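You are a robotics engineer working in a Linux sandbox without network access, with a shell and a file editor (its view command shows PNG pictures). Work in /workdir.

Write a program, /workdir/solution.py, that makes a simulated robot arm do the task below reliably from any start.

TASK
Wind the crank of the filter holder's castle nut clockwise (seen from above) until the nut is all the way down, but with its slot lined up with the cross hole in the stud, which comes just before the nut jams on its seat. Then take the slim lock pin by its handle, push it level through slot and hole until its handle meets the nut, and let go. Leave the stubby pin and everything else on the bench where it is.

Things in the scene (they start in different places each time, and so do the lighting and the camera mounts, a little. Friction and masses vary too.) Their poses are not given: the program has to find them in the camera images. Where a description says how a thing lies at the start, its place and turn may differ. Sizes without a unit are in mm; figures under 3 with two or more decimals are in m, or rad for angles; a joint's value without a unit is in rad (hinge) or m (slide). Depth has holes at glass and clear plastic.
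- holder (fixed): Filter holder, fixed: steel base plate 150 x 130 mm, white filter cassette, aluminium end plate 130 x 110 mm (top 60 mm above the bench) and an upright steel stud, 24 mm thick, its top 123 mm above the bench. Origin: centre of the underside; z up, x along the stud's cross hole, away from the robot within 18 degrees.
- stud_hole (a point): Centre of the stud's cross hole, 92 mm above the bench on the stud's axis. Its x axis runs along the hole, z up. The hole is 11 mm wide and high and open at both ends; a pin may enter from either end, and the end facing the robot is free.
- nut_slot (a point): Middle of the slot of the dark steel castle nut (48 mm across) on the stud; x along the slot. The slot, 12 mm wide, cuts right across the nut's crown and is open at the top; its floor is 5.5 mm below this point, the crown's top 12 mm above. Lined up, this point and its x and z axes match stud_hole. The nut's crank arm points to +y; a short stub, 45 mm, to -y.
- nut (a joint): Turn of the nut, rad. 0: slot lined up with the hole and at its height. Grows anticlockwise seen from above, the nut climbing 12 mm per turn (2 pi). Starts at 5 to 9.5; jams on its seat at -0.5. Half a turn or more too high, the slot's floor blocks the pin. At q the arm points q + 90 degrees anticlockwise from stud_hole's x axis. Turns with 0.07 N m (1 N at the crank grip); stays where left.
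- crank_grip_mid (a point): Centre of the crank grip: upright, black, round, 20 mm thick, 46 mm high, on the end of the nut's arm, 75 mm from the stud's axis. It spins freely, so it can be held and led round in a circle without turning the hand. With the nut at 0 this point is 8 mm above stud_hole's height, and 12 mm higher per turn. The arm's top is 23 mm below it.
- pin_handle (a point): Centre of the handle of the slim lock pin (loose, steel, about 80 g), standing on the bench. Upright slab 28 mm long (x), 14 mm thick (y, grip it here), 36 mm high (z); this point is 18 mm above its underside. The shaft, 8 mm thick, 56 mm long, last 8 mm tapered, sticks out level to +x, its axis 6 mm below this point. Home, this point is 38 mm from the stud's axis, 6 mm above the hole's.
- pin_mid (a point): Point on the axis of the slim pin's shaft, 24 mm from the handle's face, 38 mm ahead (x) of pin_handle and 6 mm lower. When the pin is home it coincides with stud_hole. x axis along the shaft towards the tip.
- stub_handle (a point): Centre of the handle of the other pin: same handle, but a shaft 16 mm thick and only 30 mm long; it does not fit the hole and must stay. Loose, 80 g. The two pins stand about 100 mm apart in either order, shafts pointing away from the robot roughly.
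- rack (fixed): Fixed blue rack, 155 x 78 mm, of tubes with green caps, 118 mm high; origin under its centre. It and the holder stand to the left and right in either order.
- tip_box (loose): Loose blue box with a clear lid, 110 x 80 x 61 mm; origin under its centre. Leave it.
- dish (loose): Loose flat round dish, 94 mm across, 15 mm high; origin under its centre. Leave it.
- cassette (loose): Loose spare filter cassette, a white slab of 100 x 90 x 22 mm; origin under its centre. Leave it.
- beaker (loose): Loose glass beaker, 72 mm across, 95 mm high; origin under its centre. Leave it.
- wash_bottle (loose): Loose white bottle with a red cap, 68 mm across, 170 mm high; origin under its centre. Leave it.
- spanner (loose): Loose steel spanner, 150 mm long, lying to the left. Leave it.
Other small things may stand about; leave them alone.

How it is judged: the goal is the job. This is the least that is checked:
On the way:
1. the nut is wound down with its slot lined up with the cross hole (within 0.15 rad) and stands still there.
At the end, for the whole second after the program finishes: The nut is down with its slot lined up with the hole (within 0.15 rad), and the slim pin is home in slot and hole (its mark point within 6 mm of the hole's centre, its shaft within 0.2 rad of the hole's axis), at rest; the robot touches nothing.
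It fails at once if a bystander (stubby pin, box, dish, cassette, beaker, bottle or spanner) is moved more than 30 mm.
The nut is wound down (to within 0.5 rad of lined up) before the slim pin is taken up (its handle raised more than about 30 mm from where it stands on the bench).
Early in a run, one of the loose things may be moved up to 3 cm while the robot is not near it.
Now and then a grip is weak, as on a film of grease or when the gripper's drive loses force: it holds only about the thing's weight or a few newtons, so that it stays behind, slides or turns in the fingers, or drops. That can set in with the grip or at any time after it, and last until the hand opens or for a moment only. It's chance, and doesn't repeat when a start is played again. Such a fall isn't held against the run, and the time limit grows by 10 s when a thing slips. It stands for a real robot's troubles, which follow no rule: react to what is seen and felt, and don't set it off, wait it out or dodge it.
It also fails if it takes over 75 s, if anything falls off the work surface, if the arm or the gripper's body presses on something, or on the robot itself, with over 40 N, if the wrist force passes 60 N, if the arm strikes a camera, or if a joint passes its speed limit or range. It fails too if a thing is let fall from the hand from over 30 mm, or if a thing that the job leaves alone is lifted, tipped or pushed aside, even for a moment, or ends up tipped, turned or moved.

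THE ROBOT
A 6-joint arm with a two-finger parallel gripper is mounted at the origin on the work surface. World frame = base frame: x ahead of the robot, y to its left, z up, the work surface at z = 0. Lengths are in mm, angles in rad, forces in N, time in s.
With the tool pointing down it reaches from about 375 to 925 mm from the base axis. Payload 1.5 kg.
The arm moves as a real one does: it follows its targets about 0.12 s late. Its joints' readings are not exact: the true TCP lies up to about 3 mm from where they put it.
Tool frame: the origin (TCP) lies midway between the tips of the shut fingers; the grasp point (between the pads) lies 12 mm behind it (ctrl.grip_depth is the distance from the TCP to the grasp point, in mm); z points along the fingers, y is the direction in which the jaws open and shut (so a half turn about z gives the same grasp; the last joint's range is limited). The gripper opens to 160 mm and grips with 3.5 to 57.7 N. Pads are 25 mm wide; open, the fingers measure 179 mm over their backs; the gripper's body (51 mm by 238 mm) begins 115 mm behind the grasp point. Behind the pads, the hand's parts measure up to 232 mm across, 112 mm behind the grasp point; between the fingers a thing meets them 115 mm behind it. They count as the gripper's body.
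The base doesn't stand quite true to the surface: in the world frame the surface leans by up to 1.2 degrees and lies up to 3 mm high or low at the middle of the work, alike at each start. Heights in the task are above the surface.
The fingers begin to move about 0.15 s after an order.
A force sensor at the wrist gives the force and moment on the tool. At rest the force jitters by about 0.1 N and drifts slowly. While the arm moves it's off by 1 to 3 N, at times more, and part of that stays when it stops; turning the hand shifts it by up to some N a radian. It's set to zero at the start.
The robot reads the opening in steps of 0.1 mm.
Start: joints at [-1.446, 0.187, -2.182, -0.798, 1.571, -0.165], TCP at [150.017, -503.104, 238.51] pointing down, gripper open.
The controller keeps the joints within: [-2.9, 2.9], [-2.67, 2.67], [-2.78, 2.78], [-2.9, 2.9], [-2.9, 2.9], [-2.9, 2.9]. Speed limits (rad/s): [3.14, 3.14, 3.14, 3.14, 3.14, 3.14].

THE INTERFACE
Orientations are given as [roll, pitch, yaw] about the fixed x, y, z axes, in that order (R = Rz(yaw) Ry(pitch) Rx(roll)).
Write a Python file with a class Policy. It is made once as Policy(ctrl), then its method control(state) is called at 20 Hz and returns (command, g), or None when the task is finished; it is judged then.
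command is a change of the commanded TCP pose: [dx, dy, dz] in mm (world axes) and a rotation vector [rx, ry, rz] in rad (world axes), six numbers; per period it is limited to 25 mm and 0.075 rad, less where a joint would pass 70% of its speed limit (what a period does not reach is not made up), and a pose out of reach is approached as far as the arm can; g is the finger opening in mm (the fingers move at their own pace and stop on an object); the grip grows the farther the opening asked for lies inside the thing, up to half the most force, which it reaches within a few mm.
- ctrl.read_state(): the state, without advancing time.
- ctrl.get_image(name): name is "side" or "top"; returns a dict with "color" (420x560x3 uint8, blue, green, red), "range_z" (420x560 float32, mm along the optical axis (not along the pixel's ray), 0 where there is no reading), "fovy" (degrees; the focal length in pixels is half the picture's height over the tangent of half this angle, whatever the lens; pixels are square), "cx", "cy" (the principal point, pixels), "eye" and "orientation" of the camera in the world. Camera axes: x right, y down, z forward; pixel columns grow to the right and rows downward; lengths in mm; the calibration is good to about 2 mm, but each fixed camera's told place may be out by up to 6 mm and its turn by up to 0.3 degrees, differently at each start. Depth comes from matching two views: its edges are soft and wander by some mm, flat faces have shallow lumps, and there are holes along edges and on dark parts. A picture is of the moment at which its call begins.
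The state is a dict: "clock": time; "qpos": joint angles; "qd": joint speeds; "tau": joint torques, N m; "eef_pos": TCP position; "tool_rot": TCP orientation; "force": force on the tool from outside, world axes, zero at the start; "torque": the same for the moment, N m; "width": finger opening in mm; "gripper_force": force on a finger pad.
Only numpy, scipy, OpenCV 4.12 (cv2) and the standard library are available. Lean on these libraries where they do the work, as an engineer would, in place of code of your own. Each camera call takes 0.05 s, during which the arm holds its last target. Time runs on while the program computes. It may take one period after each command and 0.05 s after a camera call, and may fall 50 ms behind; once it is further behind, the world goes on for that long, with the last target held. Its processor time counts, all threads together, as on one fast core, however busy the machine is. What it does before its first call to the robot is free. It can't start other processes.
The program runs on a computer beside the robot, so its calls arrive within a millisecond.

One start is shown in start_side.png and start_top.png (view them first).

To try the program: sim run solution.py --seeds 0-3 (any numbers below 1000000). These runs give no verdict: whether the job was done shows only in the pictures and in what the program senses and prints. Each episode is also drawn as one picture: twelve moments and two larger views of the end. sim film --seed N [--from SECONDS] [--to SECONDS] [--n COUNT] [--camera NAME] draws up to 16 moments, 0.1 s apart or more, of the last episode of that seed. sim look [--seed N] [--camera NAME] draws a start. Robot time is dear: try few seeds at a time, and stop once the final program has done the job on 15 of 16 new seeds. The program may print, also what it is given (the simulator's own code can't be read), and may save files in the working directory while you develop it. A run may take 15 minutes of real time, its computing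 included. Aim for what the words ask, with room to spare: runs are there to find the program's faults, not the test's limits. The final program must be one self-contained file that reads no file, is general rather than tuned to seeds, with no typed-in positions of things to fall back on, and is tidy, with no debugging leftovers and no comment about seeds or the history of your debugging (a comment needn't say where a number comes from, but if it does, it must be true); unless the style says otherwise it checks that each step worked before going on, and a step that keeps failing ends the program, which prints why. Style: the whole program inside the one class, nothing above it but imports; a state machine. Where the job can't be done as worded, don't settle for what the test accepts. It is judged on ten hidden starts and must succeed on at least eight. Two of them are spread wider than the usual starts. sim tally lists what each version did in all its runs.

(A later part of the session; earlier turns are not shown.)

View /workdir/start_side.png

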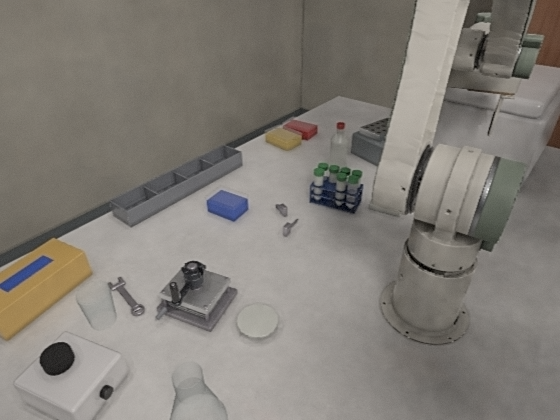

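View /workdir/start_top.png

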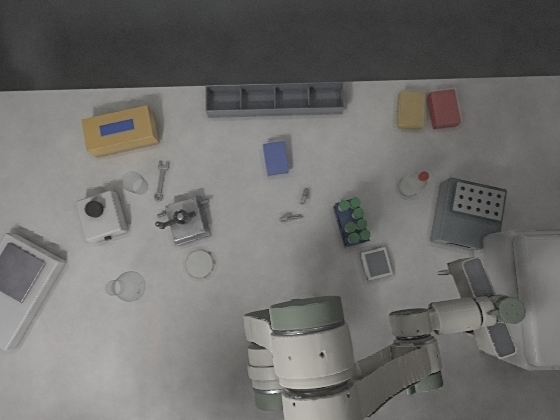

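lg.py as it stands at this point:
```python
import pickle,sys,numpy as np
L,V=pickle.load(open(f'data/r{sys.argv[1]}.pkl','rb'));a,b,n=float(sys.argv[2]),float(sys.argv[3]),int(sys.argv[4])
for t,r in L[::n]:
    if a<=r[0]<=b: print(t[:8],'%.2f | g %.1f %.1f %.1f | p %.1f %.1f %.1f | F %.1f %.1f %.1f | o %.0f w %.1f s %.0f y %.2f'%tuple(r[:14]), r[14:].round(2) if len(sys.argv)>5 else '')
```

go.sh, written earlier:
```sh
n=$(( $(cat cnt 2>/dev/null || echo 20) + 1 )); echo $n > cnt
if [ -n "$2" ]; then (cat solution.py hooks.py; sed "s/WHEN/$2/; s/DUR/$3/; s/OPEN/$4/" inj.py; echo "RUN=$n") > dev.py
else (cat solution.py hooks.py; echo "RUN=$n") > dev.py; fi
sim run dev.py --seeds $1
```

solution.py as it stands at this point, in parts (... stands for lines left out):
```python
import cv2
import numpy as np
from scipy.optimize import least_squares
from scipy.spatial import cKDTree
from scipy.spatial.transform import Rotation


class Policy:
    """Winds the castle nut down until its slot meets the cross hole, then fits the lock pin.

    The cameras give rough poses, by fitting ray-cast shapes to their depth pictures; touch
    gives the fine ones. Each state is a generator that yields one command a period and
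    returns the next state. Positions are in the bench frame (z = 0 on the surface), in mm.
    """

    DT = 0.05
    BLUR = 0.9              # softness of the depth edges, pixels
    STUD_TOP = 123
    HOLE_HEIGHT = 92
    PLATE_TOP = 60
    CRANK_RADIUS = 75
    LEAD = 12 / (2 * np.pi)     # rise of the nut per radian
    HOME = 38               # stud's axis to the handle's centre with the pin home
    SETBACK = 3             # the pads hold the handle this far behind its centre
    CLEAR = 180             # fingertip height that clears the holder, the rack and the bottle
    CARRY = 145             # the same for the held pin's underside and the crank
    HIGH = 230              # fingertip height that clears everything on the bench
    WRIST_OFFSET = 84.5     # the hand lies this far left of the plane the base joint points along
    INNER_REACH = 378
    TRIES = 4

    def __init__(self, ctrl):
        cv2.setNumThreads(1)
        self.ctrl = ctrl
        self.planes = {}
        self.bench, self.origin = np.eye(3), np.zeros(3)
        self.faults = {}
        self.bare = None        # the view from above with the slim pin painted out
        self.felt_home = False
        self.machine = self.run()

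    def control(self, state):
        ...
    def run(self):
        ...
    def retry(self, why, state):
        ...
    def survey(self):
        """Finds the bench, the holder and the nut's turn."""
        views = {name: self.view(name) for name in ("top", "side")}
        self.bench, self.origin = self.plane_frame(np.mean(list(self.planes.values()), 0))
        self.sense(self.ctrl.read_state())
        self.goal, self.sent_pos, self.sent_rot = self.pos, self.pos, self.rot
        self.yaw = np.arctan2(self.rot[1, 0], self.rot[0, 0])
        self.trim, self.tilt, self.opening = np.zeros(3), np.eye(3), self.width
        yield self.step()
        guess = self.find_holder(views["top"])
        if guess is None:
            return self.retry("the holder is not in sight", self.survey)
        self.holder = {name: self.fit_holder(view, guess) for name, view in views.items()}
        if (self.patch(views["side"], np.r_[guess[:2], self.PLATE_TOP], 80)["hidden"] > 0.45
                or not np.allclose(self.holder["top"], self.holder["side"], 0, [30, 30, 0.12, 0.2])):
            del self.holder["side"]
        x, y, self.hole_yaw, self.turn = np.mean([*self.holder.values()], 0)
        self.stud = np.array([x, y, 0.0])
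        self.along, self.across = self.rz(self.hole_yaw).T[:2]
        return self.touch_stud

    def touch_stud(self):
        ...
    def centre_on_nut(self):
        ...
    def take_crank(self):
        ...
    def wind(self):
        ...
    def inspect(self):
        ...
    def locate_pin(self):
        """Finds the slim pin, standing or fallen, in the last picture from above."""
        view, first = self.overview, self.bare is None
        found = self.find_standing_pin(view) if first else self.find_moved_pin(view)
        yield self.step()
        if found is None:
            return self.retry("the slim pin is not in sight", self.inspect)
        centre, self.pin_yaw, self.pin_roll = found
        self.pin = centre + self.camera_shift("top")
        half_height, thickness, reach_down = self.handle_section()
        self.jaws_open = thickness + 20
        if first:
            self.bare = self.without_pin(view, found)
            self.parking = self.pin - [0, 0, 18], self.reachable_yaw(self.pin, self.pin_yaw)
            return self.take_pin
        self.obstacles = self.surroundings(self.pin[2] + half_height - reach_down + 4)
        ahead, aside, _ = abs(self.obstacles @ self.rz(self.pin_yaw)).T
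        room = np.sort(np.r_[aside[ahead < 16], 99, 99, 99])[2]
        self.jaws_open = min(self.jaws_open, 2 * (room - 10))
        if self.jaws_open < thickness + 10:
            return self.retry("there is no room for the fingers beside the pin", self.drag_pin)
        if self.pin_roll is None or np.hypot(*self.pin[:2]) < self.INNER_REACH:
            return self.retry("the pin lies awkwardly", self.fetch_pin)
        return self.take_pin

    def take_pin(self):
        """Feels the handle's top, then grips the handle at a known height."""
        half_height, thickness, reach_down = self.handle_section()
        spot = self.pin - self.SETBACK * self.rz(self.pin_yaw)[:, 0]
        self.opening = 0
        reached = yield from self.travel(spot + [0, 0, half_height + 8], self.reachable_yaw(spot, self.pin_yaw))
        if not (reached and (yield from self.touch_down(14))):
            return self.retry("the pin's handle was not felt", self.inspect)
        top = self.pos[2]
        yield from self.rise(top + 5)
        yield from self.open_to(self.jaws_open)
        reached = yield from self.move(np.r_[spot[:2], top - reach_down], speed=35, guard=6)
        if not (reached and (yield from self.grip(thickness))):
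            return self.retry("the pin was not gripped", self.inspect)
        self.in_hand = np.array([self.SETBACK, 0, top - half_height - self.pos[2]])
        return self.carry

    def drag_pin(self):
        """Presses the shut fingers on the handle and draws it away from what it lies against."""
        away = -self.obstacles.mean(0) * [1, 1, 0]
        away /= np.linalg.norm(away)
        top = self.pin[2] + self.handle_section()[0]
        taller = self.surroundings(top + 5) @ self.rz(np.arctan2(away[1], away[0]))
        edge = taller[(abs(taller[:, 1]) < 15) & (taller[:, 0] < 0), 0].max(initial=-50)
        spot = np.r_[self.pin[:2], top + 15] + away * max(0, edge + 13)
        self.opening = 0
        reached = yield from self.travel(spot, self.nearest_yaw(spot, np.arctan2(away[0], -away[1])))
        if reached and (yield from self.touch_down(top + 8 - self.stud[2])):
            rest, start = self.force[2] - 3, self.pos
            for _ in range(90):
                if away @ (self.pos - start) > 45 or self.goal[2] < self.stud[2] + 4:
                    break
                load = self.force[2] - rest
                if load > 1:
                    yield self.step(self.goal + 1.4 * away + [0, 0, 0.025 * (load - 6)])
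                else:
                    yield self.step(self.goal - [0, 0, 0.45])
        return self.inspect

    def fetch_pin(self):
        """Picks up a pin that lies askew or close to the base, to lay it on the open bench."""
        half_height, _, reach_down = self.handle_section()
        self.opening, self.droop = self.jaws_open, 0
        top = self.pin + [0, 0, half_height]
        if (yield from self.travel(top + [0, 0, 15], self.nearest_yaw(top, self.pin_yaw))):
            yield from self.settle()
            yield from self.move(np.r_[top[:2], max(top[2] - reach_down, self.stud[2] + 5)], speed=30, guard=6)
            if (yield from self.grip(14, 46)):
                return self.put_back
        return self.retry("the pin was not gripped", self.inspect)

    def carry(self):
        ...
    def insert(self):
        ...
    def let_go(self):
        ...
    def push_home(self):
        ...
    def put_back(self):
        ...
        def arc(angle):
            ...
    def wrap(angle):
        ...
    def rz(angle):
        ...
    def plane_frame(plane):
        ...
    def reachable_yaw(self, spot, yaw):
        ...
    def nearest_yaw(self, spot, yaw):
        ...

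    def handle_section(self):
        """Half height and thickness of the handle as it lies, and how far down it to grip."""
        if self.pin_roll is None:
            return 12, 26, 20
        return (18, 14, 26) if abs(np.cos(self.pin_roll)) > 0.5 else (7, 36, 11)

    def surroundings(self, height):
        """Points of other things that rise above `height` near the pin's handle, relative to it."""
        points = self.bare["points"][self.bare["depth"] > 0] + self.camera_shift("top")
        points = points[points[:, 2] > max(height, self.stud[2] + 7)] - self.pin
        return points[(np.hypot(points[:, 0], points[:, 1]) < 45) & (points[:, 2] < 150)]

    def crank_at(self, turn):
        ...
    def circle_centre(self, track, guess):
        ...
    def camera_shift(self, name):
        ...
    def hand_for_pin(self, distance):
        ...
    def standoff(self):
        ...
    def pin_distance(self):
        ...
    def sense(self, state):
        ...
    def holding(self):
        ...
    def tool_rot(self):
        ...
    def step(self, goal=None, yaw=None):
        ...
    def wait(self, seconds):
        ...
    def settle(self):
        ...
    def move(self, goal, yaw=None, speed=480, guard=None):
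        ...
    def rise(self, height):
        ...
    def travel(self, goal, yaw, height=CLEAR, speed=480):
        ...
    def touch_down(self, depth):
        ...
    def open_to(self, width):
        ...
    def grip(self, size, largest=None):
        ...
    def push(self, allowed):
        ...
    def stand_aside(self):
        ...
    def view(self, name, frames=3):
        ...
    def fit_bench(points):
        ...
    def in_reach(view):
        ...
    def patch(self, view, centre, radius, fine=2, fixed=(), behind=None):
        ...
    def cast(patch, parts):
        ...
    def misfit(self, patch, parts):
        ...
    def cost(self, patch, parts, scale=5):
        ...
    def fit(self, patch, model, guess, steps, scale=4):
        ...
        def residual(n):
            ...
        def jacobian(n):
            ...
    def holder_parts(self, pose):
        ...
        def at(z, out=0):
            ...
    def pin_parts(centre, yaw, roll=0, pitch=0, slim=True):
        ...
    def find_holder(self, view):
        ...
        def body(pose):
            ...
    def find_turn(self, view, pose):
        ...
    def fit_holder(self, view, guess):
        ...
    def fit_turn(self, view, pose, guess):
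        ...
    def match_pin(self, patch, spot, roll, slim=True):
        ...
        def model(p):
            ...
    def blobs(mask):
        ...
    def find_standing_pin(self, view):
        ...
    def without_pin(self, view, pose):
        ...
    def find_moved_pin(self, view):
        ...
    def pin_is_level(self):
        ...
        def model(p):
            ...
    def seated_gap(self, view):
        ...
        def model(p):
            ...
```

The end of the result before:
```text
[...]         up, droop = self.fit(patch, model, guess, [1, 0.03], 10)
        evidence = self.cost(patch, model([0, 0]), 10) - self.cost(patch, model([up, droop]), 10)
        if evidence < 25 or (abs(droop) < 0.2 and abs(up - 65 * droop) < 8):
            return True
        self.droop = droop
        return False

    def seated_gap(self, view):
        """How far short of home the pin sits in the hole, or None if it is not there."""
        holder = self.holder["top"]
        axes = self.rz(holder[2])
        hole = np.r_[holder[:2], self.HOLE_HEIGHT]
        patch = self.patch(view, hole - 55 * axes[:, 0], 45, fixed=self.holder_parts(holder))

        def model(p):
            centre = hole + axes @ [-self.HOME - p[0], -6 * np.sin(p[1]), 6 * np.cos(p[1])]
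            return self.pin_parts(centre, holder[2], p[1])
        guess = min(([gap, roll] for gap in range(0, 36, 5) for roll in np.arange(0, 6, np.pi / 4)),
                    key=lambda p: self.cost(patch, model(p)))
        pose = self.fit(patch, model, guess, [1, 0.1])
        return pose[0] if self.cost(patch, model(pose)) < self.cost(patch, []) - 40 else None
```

```bash
cd /workdir; python3 lg.py 30_592 53.8 56 2; python3 lg.py 30_592 44 47.5 5
```

```text
take_pin 53.85 | g 546.3 150.2 40.4 | p 545.5 149.7 39.7 | F -2.8 0.4 5.4 | o 0 w 0.5 s 3 y 0.21 
take_pin 53.95 | g 546.3 150.2 43.6 | p 545.7 149.8 39.7 | F -6.0 -0.4 10.4 | o 0 w 0.5 s 5 y 0.21 
take_pin 54.05 | g 546.3 150.2 44.7 | p 545.1 149.6 39.9 | F -0.1 0.2 -1.0 | o 34 w 0.5 s 0 y 0.21 
take_pin 54.15 | g 546.3 150.2 44.7 | p 545.9 149.8 43.0 | F -0.3 0.8 0.6 | o 34 w 0.5 s 0 y 0.21 
take_pin 54.25 | g 546.3 150.2 44.7 | p 546.1 149.6 44.1 | F -0.8 0.6 -0.3 | o 34 w 4.9 s 0 y 0.21 
take_pin 54.35 | g 546.3 150.2 44.7 | p 545.8 149.7 43.8 | F -0.7 0.7 -0.5 | o 34 w 22.5 s 0 y 0.21 
take_pin 54.45 | g 546.3 150.2 42.9 | p 545.8 149.7 43.9 | F -0.5 0.6 -0.2 | o 34 w 32.5 s 0 y 0.21 
take_pin 54.55 | g 546.3 150.2 39.5 | p 545.7 149.6 43.7 | F -0.6 0.3 0.1 | o 34 w 33.8 s 0 y 0.21 
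take_pin 54.65 | g 546.3 150.2 36.1 | p 545.6 149.7 41.4 | F -0.4 0.7 -0.2 | o 34 w 34.0 s 0 y 0.21 
take_pin 54.75 | g 546.3 150.2 32.6 | p 544.6 149.6 37.0 | F -0.6 0.5 -0.6 | o 34 w 34.0 s 0 y 0.21 
take_pin 54.85 | g 546.3 150.2 29.2 | p 544.7 149.6 33.3 | F -0.7 0.4 -0.2 | o 34 w 34.0 s 0 y 0.21 
take_pin 54.95 | g 546.3 150.2 25.7 | p 545.2 149.7 30.1 | F -0.1 0.3 -0.3 | o 34 w 34.0 s 0 y 0.21 
take_pin 55.05 | g 546.3 150.2 22.3 | p 545.4 149.7 26.7 | F -0.6 0.4 -0.2 | o 34 w 34.0 s 0 y 0.21 
take_pin 55.15 | g 546.3 150.2 18.8 | p 545.5 149.6 23.4 | F -0.7 0.3 -0.4 | o 34 w 34.0 s 0 y 0.21 
take_pin 55.25 | g 546.3 150.2 15.4 | p 545.6 149.6 20.0 | F -0.5 0.5 -0.2 | o 34 w 34.0 s 0 y 0.21 
inspect 55.35 | g 545.9 149.7 21.9 | p 546.2 149.8 19.0 | F -26.3 -7.1 45.2 | o 34 w 34.0 s 23 y 0.21 
inspect 55.45 | g 545.9 149.7 35.3 | p 545.9 149.7 19.2 | F -7.4 -1.0 12.7 | o 34 w 34.0 s 7 y 0.21 
inspect 55.55 | g 545.9 149.7 59.3 | p 543.8 148.7 23.8 | F -1.1 -0.3 -2.4 | o 34 w 34.0 s 0 y 0.21 
inspect 55.65 | g 545.9 149.7 94.0 | p 543.3 148.8 40.5 | F -0.4 0.7 -2.5 | o 34 w 34.0 s 0 y 0.21 
inspect 55.75 | g 545.9 149.7 134.0 | p 543.2 148.5 68.4 | F 0.0 1.5 -2.5 | o 34 w 34.0 s 0 y 0.21 
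inspect 55.85 | g 545.9 149.7 163.3 | p 543.1 148.4 106.5 | F -0.8 -0.3 -2.0 | o 34 w 34.0 s 0 y 0.21 
inspect 55.95 | g 545.9 149.7 182.0 | p 546.5 148.7 146.0 | F -0.0 0.6 2.7 | o 34 w 34.0 s 0 y 0.21 
drag_pin 44.17 | g 539.8 129.3 38.8 | p 539.7 129.5 38.6 | F -0.7 -0.2 0.7 | o 0 w 0.5 s 1 y -0.18 
drag_pin 44.42 | g 539.8 129.3 36.5 | p 538.9 128.4 37.2 | F -0.2 0.0 -0.1 | o 0 w 0.5 s 0 y -0.18 
drag_pin 44.67 | g 539.8 129.3 34.3 | p 538.5 128.6 34.7 | F -0.1 0.4 -0.3 | o 0 w 0.5 s 0 y -0.18 
drag_pin 44.92 | g 539.8 129.3 32.0 | p 538.9 128.6 32.6 | F 0.0 0.6 0.0 | o 0 w 0.5 s 0 y -0.18 
drag_pin 45.17 | g 539.8 129.3 29.8 | p 539.0 128.6 30.4 | F -0.1 0.1 -0.1 | o 0 w 0.5 s 0 y -0.18 
drag_pin 45.42 | g 539.8 129.3 27.5 | p 539.1 128.7 28.2 | F 0.1 0.4 -0.3 | o 0 w 0.5 s 0 y -0.18 
drag_pin 45.67 | g 539.8 129.3 25.3 | p 539.1 128.7 25.9 | F -0.4 0.3 0.1 | o 0 w 0.5 s 0 y -0.18 
drag_pin 45.92 | g 539.8 129.3 23.0 | p 539.1 128.7 23.7 | F -0.3 0.3 -0.1 | o 0 w 0.5 s 0 y -0.18 
drag_pin 46.17 | g 539.8 129.3 20.8 | p 539.1 128.7 21.4 | F -0.3 0.2 0.0 | o 0 w 0.5 s 0 y -0.18 
drag_pin 46.42 | g 539.8 129.3 18.5 | p 539.1 128.7 19.2 | F -0.6 0.5 -0.4 | o 0 w 0.5 s 0 y -0.18 
drag_pin 46.67 | g 539.8 129.3 16.3 | p 539.1 128.8 16.9 | F -0.6 0.3 -0.4 | o 0 w 0.5 s 0 y -0.18 
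drag_pin 46.92 | g 539.8 129.3 14.0 | p 539.1 128.8 14.7 | F -0.5 0.3 -0.2 | o 0 w 0.5 s 0 y -0.18 
drag_pin 47.17 | g 539.8 129.3 11.8 | p 539.0 128.8 12.4 | F -0.1 0.4 -0.0 | o 0 w 0.5 s 0 y -0.18 
inspect 47.42 | g 539.8 129.3 24.2 | p 538.7 128.7 10.3 | F -0.4 0.1 -0.9 | o 0 w 0.5 s 0 y -0.18
```

```bash
cd /workdir; python3 - <<'E'
s=open('solution.py').read()
def rep(a,b):
    global s
    assert s.count(a)==1,a
    s=s.replace(a,b)
def span(a,b,new):
    global s
    i=s.index(a);j=s.index(b,i);s=s[:i]+new+s[j:]
span('        half_height, thickness, reach_down = self.handle_section()\n        self.jaws_open','        if self.pin_roll is None or','''        half_height, thickness, depths = self.handle_section()
        if first:
            self.jaws_open, self.reach_down = thickness + 20, depths[0]
            self.bare = self.without_pin(view, found)
            self.parking = self.pin - [0, 0, 18], self.reachable_yaw(self.pin, self.pin_yaw)
            return self.take_pin
        for depth in depths:
            self.obstacles = self.surroundings(self.pin[2] + half_height - depth - 2)
            ahead, aside, _ = abs(self.obstacles @ self.rz(self.pin_yaw)).T
            room = np.sort(np.r_[aside[ahead < 18], 99, 99])[1] - self.FINGER
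            self.jaws_open, self.reach_down = min(thickness + 20, 2 * room), depth
            if self.jaws_open > thickness + 11:
                break
        else:
            return self.retry("there is no room for the fingers beside the pin", self.drag_pin)
''')
rep('''        half_height, thickness, reach_down = self.handle_section()
        spot''','''        half_height, thickness, _ = self.handle_section()
        spot''')
rep("top - reach_down], speed=35","top - self.reach_down], speed=25")
rep('''        half_height, _, reach_down = self.handle_section()
        self.opening, self.droop = self.jaws_open, 0
        top = self.pin + [0, 0, half_height]
''','''        self.opening, self.droop = self.jaws_open, 0
        top = self.pin + [0, 0, self.handle_section()[0]]
''')
rep("            yield from self.move(np.r_[top[:2], max(top[2] - reach_down, self.stud[2] + 5)], speed=30, guard=6)\n","            height = max(top[2] - self.reach_down, self.stud[2] + 5)\n            yield from self.move(np.r_[top[:2], height], speed=25, guard=6)\n")
span('        """Half height and thickness','    def surroundings','''        """Half height and thickness of the handle as it lies, and how far down it the fingers may reach."""
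        if self.pin_roll is None:
            return 12, 26, [20]
        return (18, 14, [26, 15]) if abs(np.cos(self.pin_roll)) > 0.5 else (7, 36, [11])

''')
rep('''            rest, start = self.force[2] - 3, self.pos
            for _ in range(90):
                if away @ (self.pos - start) > 45 or self.goal[2] < self.stud[2] + 4:
                    break
                load = self.force[2] - rest
                if load > 1:
                    yield self.step(self.goal + 1.4 * away + [0, 0, 0.025 * (load - 6)])
                else:
                    yield self.step(self.goal - [0, 0, 0.45])
''','''            rest, start, loose = self.force[2] - 3, self.goal, 0
            while away @ (self.goal - start) < 45 and loose < 15:
                load = self.force[2] - rest
                loose = 0 if load > 1 else loose + 1
                yield self.step(self.goal + ([0, 0, -0.45] if loose else 1.4 * away + [0, 0, 0.025 * (load - 6)]))
''')
span('    DT = 0.05','    def __init__','''    DT = 0.05
    TRIES = 4                   # a fault that comes up this often ends the program
    BLUR = 0.9                  # softness of the depth edges, pixels

    STUD_TOP = 123
    HOLE_HEIGHT = 92
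    PLATE_TOP = 60
    CRANK_RADIUS = 75
    LEAD = 12 / (2 * np.pi)     # rise of the nut per radian
    HOME = 38                   # stud's axis to the handle's centre with the pin home

    FINGER = 10                 # a finger's thickness
    SETBACK = 3                 # the pads hold the handle this far behind its centre
    WRIST_OFFSET = 84.5         # the hand lies this far left of where the base joint points
    INNER_REACH = 378           # the nearest the upright hand is sent to the base's axis
    CARRY = 145                 # fingertip height at which the held pin clears the wound-down crank
    CLEAR = 180                 # fingertip height that clears the holder, the rack and the bottle
    HIGH = 230                  # fingertip height for long swings

''')
rep('''returns the next state. Positions are in the bench frame (z = 0 on the surface), in mm.
''','''returns the next state. Positions are in the bench frame (z = 0 on the surface), in mm.

    Usual path: survey, touch_stud, centre_on_nut, take_crank, wind, inspect, locate_pin,
    take_pin, carry, insert, let_go, inspect. After a slip, put_back, drag_pin, fetch_pin and
    push_home mend matters, and inspect decides where to go on.
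''')
rep('''        if (self.patch(views["side"], np.r_[guess[:2], self.PLATE_TOP], 80)["hidden"] > 0.45
                or not np.allclose(self.holder["top"], self.holder["side"], 0, [30, 30, 0.12, 0.2])):
            del self.holder["side"]
''','''        hidden = self.patch(views["side"], np.r_[guess[:2], self.PLATE_TOP], 80)["hidden"] > 0.45
        if hidden or (abs(self.holder["top"] - self.holder["side"]) > [30, 30, 0.12, 0.2]).any():
            del self.holder["side"]
''')
open('solution.py','w').write(s)
E
sh go.sh 9 "s.tag=='carry' and s.pos[2]>130 and s.pos[1]>50" 0.3 20; sed -n 270,545p solution.py
```

```text
seed 9: ran (60.38 s, 0.48 s of it while the program computed)
  peaks (forces smoothed over 0.04 s; joint_speed as a share of its limit): {'wrist_N': 17.49, 'joint_speed': 0.43}
  printed:
    [ WARN:0@62.563] global loadsave.cpp:1063 imwrite_ Unsupported depth image for selected encoder is fallbacked to CV_8U.
    37.0 s: the pin slipped on the way; trying again.
    The nut is down and the pin is home.
    r32_592 >survey@0 [599.411 248.62    0.182   8.173] [592.509 253.59    0.173   8.172] >touch_stud@0 >centre_on_nut@7 stud [591.7 250.4   3. ] turn 8.172 >take_crank@10 >wind@14 stud [592.1 248.5   3. ] turn -0.013 >inspect@23 stud [592.1 248.5   3. ] turn -0.011 >locate_pin@25 [ 571.9 -128.2   21. ] 0.94 0 >take_pin@26 [3.  0.  8.1] 13.9 >carry@34 INJ@35.6 >put_back@37 >inspect@37 gap None stud [592.1 248.5   3. ] turn -0.017 >locate_pin@39 m 297/0.21 m 347/0.32 m 403/1.08 m 389/1.07 [543.6 153.6  21. ] 0.25 0 >take_pin@39 [ 3.   0.  -2.5] 13.9 >carry@46 >insert@48 level True dist 35.8 [ 2.2  0.1 -1. ] >let_go@53 >inspect@54 gap 0.7433572733731456 stud [592.1 248.5   3. ] turn -0.009 still [6.4, 8.0, 5.9]
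seed 9 drawn, picture: /workdir/pics/film_30_9.png
1 run
                return self.let_go
            yield from self.move(self.goal - self.along * (self.standoff() - self.pin_distance()), speed=100)
        return self.retry("the pin does not go in", self.put_back)

    def let_go(self):
        """Eases the push off, opens the fingers and lifts them clear."""
        self.felt_home = abs(self.pin_distance() - self.HOME - 0.5) < 3.5
        yield from self.move(self.pos - 0.3 * self.along)
        yield from self.wait(0.15)
        yield from self.open_to(self.held_width + 24)
        yield from self.move(self.goal + [0, 0, 40] - 5 * self.along)
        return self.inspect

    def push_home(self):
        """Pushes the handle's back with the shut fingers until its face meets the nut."""
        self.opening, self.in_hand = 0, np.array([14 + 12.5, 0, 0])
        start = self.stud - (self.HOME + max(self.gap, 0) + 38) * self.along + [0, 0, self.HOLE_HEIGHT - 8]
        if (yield from self.travel(start, self.hole_yaw)):
            yield from self.settle()
            yield from self.push(lambda: self.pin_distance() > self.HOME - 6)
            self.felt_home = abs(self.pin_distance() - self.HOME) < 3.5
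            yield from self.move(self.pos - 10 * self.along)
        return self.inspect

    def put_back(self):
        """Lays a badly held pin where it first stood, rocking it down about its tip if it droops."""
        spot, yaw = self.parking

        def arc(angle):
            return spot + self.rz(yaw) @ [70 * (1 - np.cos(angle)), 0, 3 + 70 * np.sin(angle)]
        angle = np.clip(self.droop + 0.1, 0.5, np.pi / 2)
        if self.holding() and (yield from self.travel(arc(angle) + [0, 0, 15], yaw, speed=300)):
            yield from self.wait(0.25)
            rest, stopped = self.force, 0
            yield from self.move(arc(angle), speed=30, guard=12)
            while angle > 0 and stopped < 6:
                load = self.force[2] - rest[2]
                stopped = stopped + 1 if load > 11 else 0
                angle -= np.interp(angle, [0.2, 0.4], [0.008, 0.02]) * np.clip(1 - load / 14, -0.3, 1)
                yield self.step(arc(angle))
        return self.inspect

    # ------------------------------------------------------------------ geometry

    @staticmethod
    def wrap(angle):
        return (angle + np.pi) % (2 * np.pi) - np.pi

    @staticmethod
    def rz(angle):
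        c, s = np.cos(angle), np.sin(angle)
        return np.array([[c, -s, 0], [s, c, 0], [0, 0, 1]])

    @staticmethod
    def plane_frame(plane):
        """Axes and origin of the plane z = a x + b y + c."""
        normal = [-plane[0], -plane[1], 1.0]
        return Rotation.align_vectors([normal], [[0, 0, 1]])[0].as_matrix(), np.array([0, 0, plane[2]])

    def reachable_yaw(self, spot, yaw):
        """The hand's yaw nearest to `yaw` that keeps the last joint in its range at a spot."""
        base = np.arctan2(spot[1], spot[0]) - np.arcsin(self.WRIST_OFFSET / np.hypot(*spot[:2]))
        return base + np.clip(self.wrap(yaw - base), -2.85, 2.85)

    def nearest_yaw(self, spot, yaw):
        """Of the two turns of the hand that put the jaws across `yaw`, the quicker to reach."""
        options = [self.reachable_yaw(spot, yaw + flip) for flip in (0, np.pi)]
        return min(options, key=lambda option: abs(option - self.yaw) + 20 * abs(np.sin(option - yaw)))

    def handle_section(self):
        """Half height and thickness of the handle as it lies, and how far down it the fingers may reach."""
        if self.pin_roll is None:
            return 12, 26, [20]
        return (18, 14, [26, 15]) if abs(np.cos(self.pin_roll)) > 0.5 else (7, 36, [11])

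    def surroundings(self, height):
        """Points of other things that rise above `height` near the pin's handle, relative to it."""
        points = self.bare["points"][self.bare["depth"] > 0] + self.camera_shift("top")
        points = points[points[:, 2] > max(height, self.stud[2] + 7)] - self.pin
        return points[(np.hypot(points[:, 0], points[:, 1]) < 45) & (points[:, 2] < 150)]

    def crank_at(self, turn):
        """Where the fingertips hold the crank at this turn of the nut."""
        out = self.rz(self.hole_yaw + turn)[:, 1]
        return self.stud + self.CRANK_RADIUS * out + [0, 0, 90 + self.LEAD * turn]

    def circle_centre(self, track, guess):
        """One Gauss-Newton step towards the centre of the circle that the hand has followed."""
        spokes = (np.array(track) - guess)[:, :2]
        radii = np.linalg.norm(spokes, axis=1)
        A = np.vstack([spokes / radii[:, None], 0.7 * np.eye(2)])
        b = np.r_[radii - self.CRANK_RADIUS, 0.7 * (self.stud - guess)[:2]]
        return guess + np.r_[np.linalg.lstsq(A, b, rcond=None)[0], 0]

    def camera_shift(self, name):
        """What to add to a camera's positions to get the arm's, as found at the stud."""
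        return self.stud - np.r_[self.holder[name][:2], 0]

    def hand_for_pin(self, distance):
        """Where the hand has the shaft on the hole's axis and the handle this far from the stud's."""
        shaft = self.in_hand + 6 * np.array([0, np.sin(self.pin_roll), -np.cos(self.pin_roll)])
        return self.stud + self.rz(self.hole_yaw) @ ([-distance, 0, self.HOLE_HEIGHT] - shaft)

    def standoff(self):
        """The pin's distance before the push: tip clear of the nut or, if reach is short, in the slot."""
        return next((d for d in range(106, 88, -2) if np.hypot(*self.hand_for_pin(d)[:2]) > self.INNER_REACH), 88)

    def pin_distance(self):
        return self.along @ (self.stud - self.pos) - self.in_hand[0]

    # ------------------------------------------------------------------ motion and touch

    def sense(self, state):
        self.now, self.width, self.squeeze = state["clock"], state["width"], state["gripper_force"]
        self.pos = self.bench.T @ (state["eef_pos"] - self.origin)
        self.rot = self.bench.T @ Rotation.from_euler("xyz", state["tool_rot"]).as_matrix()
        self.force = self.bench.T @ state["force"]

    def holding(self):
        return self.width > self.held_width - 5

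    def tool_rot(self):
        """The hand points down, but leans inwards to get closer to the base than it could upright."""
        radius = np.hypot(*self.goal[:2])
        lean = max(0, self.INNER_REACH - radius) / 280 * np.cross([0, 0, 1], self.goal) / radius
        return Rotation.from_rotvec(lean).as_matrix() @ self.rz(self.yaw) @ np.diag([1.0, -1.0, -1.0])

    def step(self, goal=None, yaw=None):
        """The command for this period that takes the hand towards a goal."""
        self.goal = self.goal if goal is None else goal
        self.yaw = self.yaw if yaw is None else yaw
        shift = self.goal + self.trim - self.sent_pos
        turn = Rotation.from_matrix(self.tilt @ self.tool_rot() @ self.sent_rot.T).as_rotvec()
        shift /= max(1, np.linalg.norm(shift) / 24.9)
        turn /= max(1, np.linalg.norm(turn) / 0.074)
        self.sent_pos, self.sent_rot = self.sent_pos + shift, Rotation.from_rotvec(turn).as_matrix() @ self.sent_rot
        return np.r_[self.bench @ shift, self.bench @ turn], self.opening

    def wait(self, seconds):
        for _ in range(round(seconds / self.DT)):
            yield self.step()

    def settle(self):
        """Comes to rest and trims off the arm's sag."""
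        yield from self.wait(0.35)
        for _ in range(3):
            error = self.goal - self.pos
            lean = Rotation.from_matrix(self.tool_rot() @ self.rot.T)
            if np.linalg.norm(error) < 0.6 and lean.magnitude() < 0.004:
                return
            self.trim += 0.8 * error
            self.tilt = (lean ** 0.8).as_matrix() @ self.tilt
            yield from self.wait(0.3)

    def move(self, goal, yaw=None, speed=480, guard=None):
        """Moves smoothly, swinging about the base when far. False if a force over `guard` stopped it."""
        start, yaw0, rest = self.goal, self.yaw, self.force
        turn = 0 if yaw is None else yaw - yaw0
        swing = np.arctan2(goal[1], goal[0]) - np.arctan2(start[1], start[0])
        if np.linalg.norm((goal - start)[:2]) < 100:
            swing = 0
        end = self.rz(-swing) @ goal
        length = np.hypot(np.linalg.norm(end - start), swing * max(np.hypot(*start[:2]), np.hypot(*goal[:2])))
        cruise = max(length / speed, np.sqrt(length / 1100), abs(turn) / 1.35, abs(turn - swing) / 1.8, self.DT)
        ramp = max(length / cruise / 1100, min(abs(turn), 0.25))
        pace = np.convolve(np.ones(int(np.ceil(cruise / self.DT))), np.ones(int(ramp / self.DT) + 1))
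        for s in np.cumsum(pace) / pace.sum():
            if guard and np.linalg.norm(self.force - rest) > guard:
                yield self.step(self.pos)
                return False
            yield self.step(self.rz(s * swing) @ (start + s * (end - start)), yaw0 + s * turn)
        return True

    def rise(self, height):
        if self.goal[2] < height - 1:
            yield from self.move(np.r_[self.goal[:2], height])

    def travel(self, goal, yaw, height=CLEAR, speed=480):
        """Goes up, across at a safe height and down. False if something stopped the descent."""
        yield from self.rise(height)
        yield from self.move(np.r_[goal[:2], max(height, goal[2])], yaw, speed)
        yield from self.wait(0.2)
        if np.linalg.norm(self.goal - self.pos) > 8:
            yield from self.settle()
        return np.linalg.norm(self.goal - self.pos) <= 8 and (yield from self.move(goal, speed=170, guard=10))

    def touch_down(self, depth):
        """Lowers the hand until it rests on something, by `depth` at most."""
        yield from self.settle()
        rest, floor = self.force, self.goal[2] - depth
        while self.force[2] - rest[2] < 2.5:
            if self.goal[2] < floor:
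                return False
            yield self.step(self.goal - [0, 0, 0.45])
        yield self.step(self.goal + [0, 0, 1])
        return True

    def open_to(self, width):
        self.opening = width
        for _ in range(20):
            if self.width > width - 3:
                return
            yield self.step()

    def grip(self, size, largest=None):
        """Closes on a thing while the hand gives way along the jaws. True if it is firmly held.

        A grip that stays feeble is opened and taken once more.
        """
        yield from self.wait(0.25)
        rest, jaws, wide = self.force, self.rz(self.yaw)[:, 1], self.opening
        for _ in range(2):
            firm = 0
            for _ in range(int((wide - size) / 1.5) + 20):
                self.opening = max(self.opening - 1.5, size - 10)
                yield self.step(self.goal + jaws * np.clip(0.04 * jaws @ (self.force - rest), -1, 1))
                fits = size - 2.5 < self.width < (largest or size + 2.5)
                firm = firm + 1 if fits and self.squeeze > 20 else 0
                if firm == 5:
                    self.held_width = self.width
                    return True
            yield from self.open_to(wide)
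            if not fits:
                break
        return False

    def push(self, allowed):
        """Pushes along the hole, giving way sideways, until something stops the hand."""
        rest, pressed = self.force, 0
        for _ in range(160):
            load = self.force - rest
            against = -self.along @ load
            pressed = pressed + 1 if against > 5 else 0
            if pressed == 3 or not allowed():
                return
            sideways = load + against * self.along
            sideways *= max(0, 1 - 0.8 / (np.linalg.norm(sideways) + 1e-9))
            error = self.goal - self.pos
            self.trim += 0.08 * (error - self.along * (self.along @ error))
            pace = np.interp(self.pin_distance(), [44, 56, 72, 80], [0.5, 1.8, 1.8, 0.9])
            yield self.step(self.goal + self.along * pace * np.clip(1 - against / 7, -0.5, 1) + 0.04 * sideways)

    def stand_aside(self):
        """Swings the arm out of the top camera's way."""
        bearing = np.arctan2(self.stud[1], self.stud[0])
        bearing = bearing + 0.7 if bearing > 0 else max(bearing - 0.55, -1.3)
        yield from self.rise(self.CLEAR + 10)
        spot = self.rz(bearing) @ [450, 0, self.HIGH]
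        yield from self.move(spot, np.clip(self.yaw, bearing - 2.5, bearing + 2.3))
        yield from self.wait(0.1)

    # ------------------------------------------------------------------ depth pictures

    def view(self, name, frames=3):
        """An averaged depth picture, placed over the bench plane as this camera sees it."""
        shots = [self.ctrl.get_image(name) for _ in range(frames)]
        stack = np.array([shot["range_z"] for shot in shots])
        depth = (stack.sum(0) / np.maximum((stack > 0).sum(0), 1)).astype(np.float32)
        shot = shots[0]
        focal = depth.shape[0] / 2 / np.tan(np.radians(shot["fovy"]) / 2)
        lens = np.array([[focal, 0, shot["cx"]], [0, focal, shot["cy"]], [0, 0, 1]])
        to_ray = Rotation.from_euler("xyz", shot["orientation"]).as_matrix() @ np.linalg.inv(lens)
        v, u = np.indices(depth.shape)
        pixels = np.dstack([u * depth, v * depth, depth])
        if name not in self.planes:
            self.planes[name] = self.fit_bench(pixels[::2, ::2].reshape(-1, 3) @ to_ray.T + shot["eye"])
        axes, origin = self.plane_frame(self.planes[name])
        eye, to_ray = axes.T @ (shot["eye"] - origin), axes.T @ to_ray
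        return dict(depth=depth, eye=eye, to_ray=to_ray, points=pixels @ to_ray.T + eye)

    @staticmethod
    def fit_bench(points):
        points = points[(abs(points - [550, 0, 0]) < [280, 480, 30]).all(1)]
        A, keep = np.c_[points[:, :2], np.ones(len(points))], np.ones(len(points), bool)
        for band in (12, 6, 4, 4, 4):
            plane = np.linalg.lstsq(A[keep], points[keep, 2], rcond=None)[0]
```

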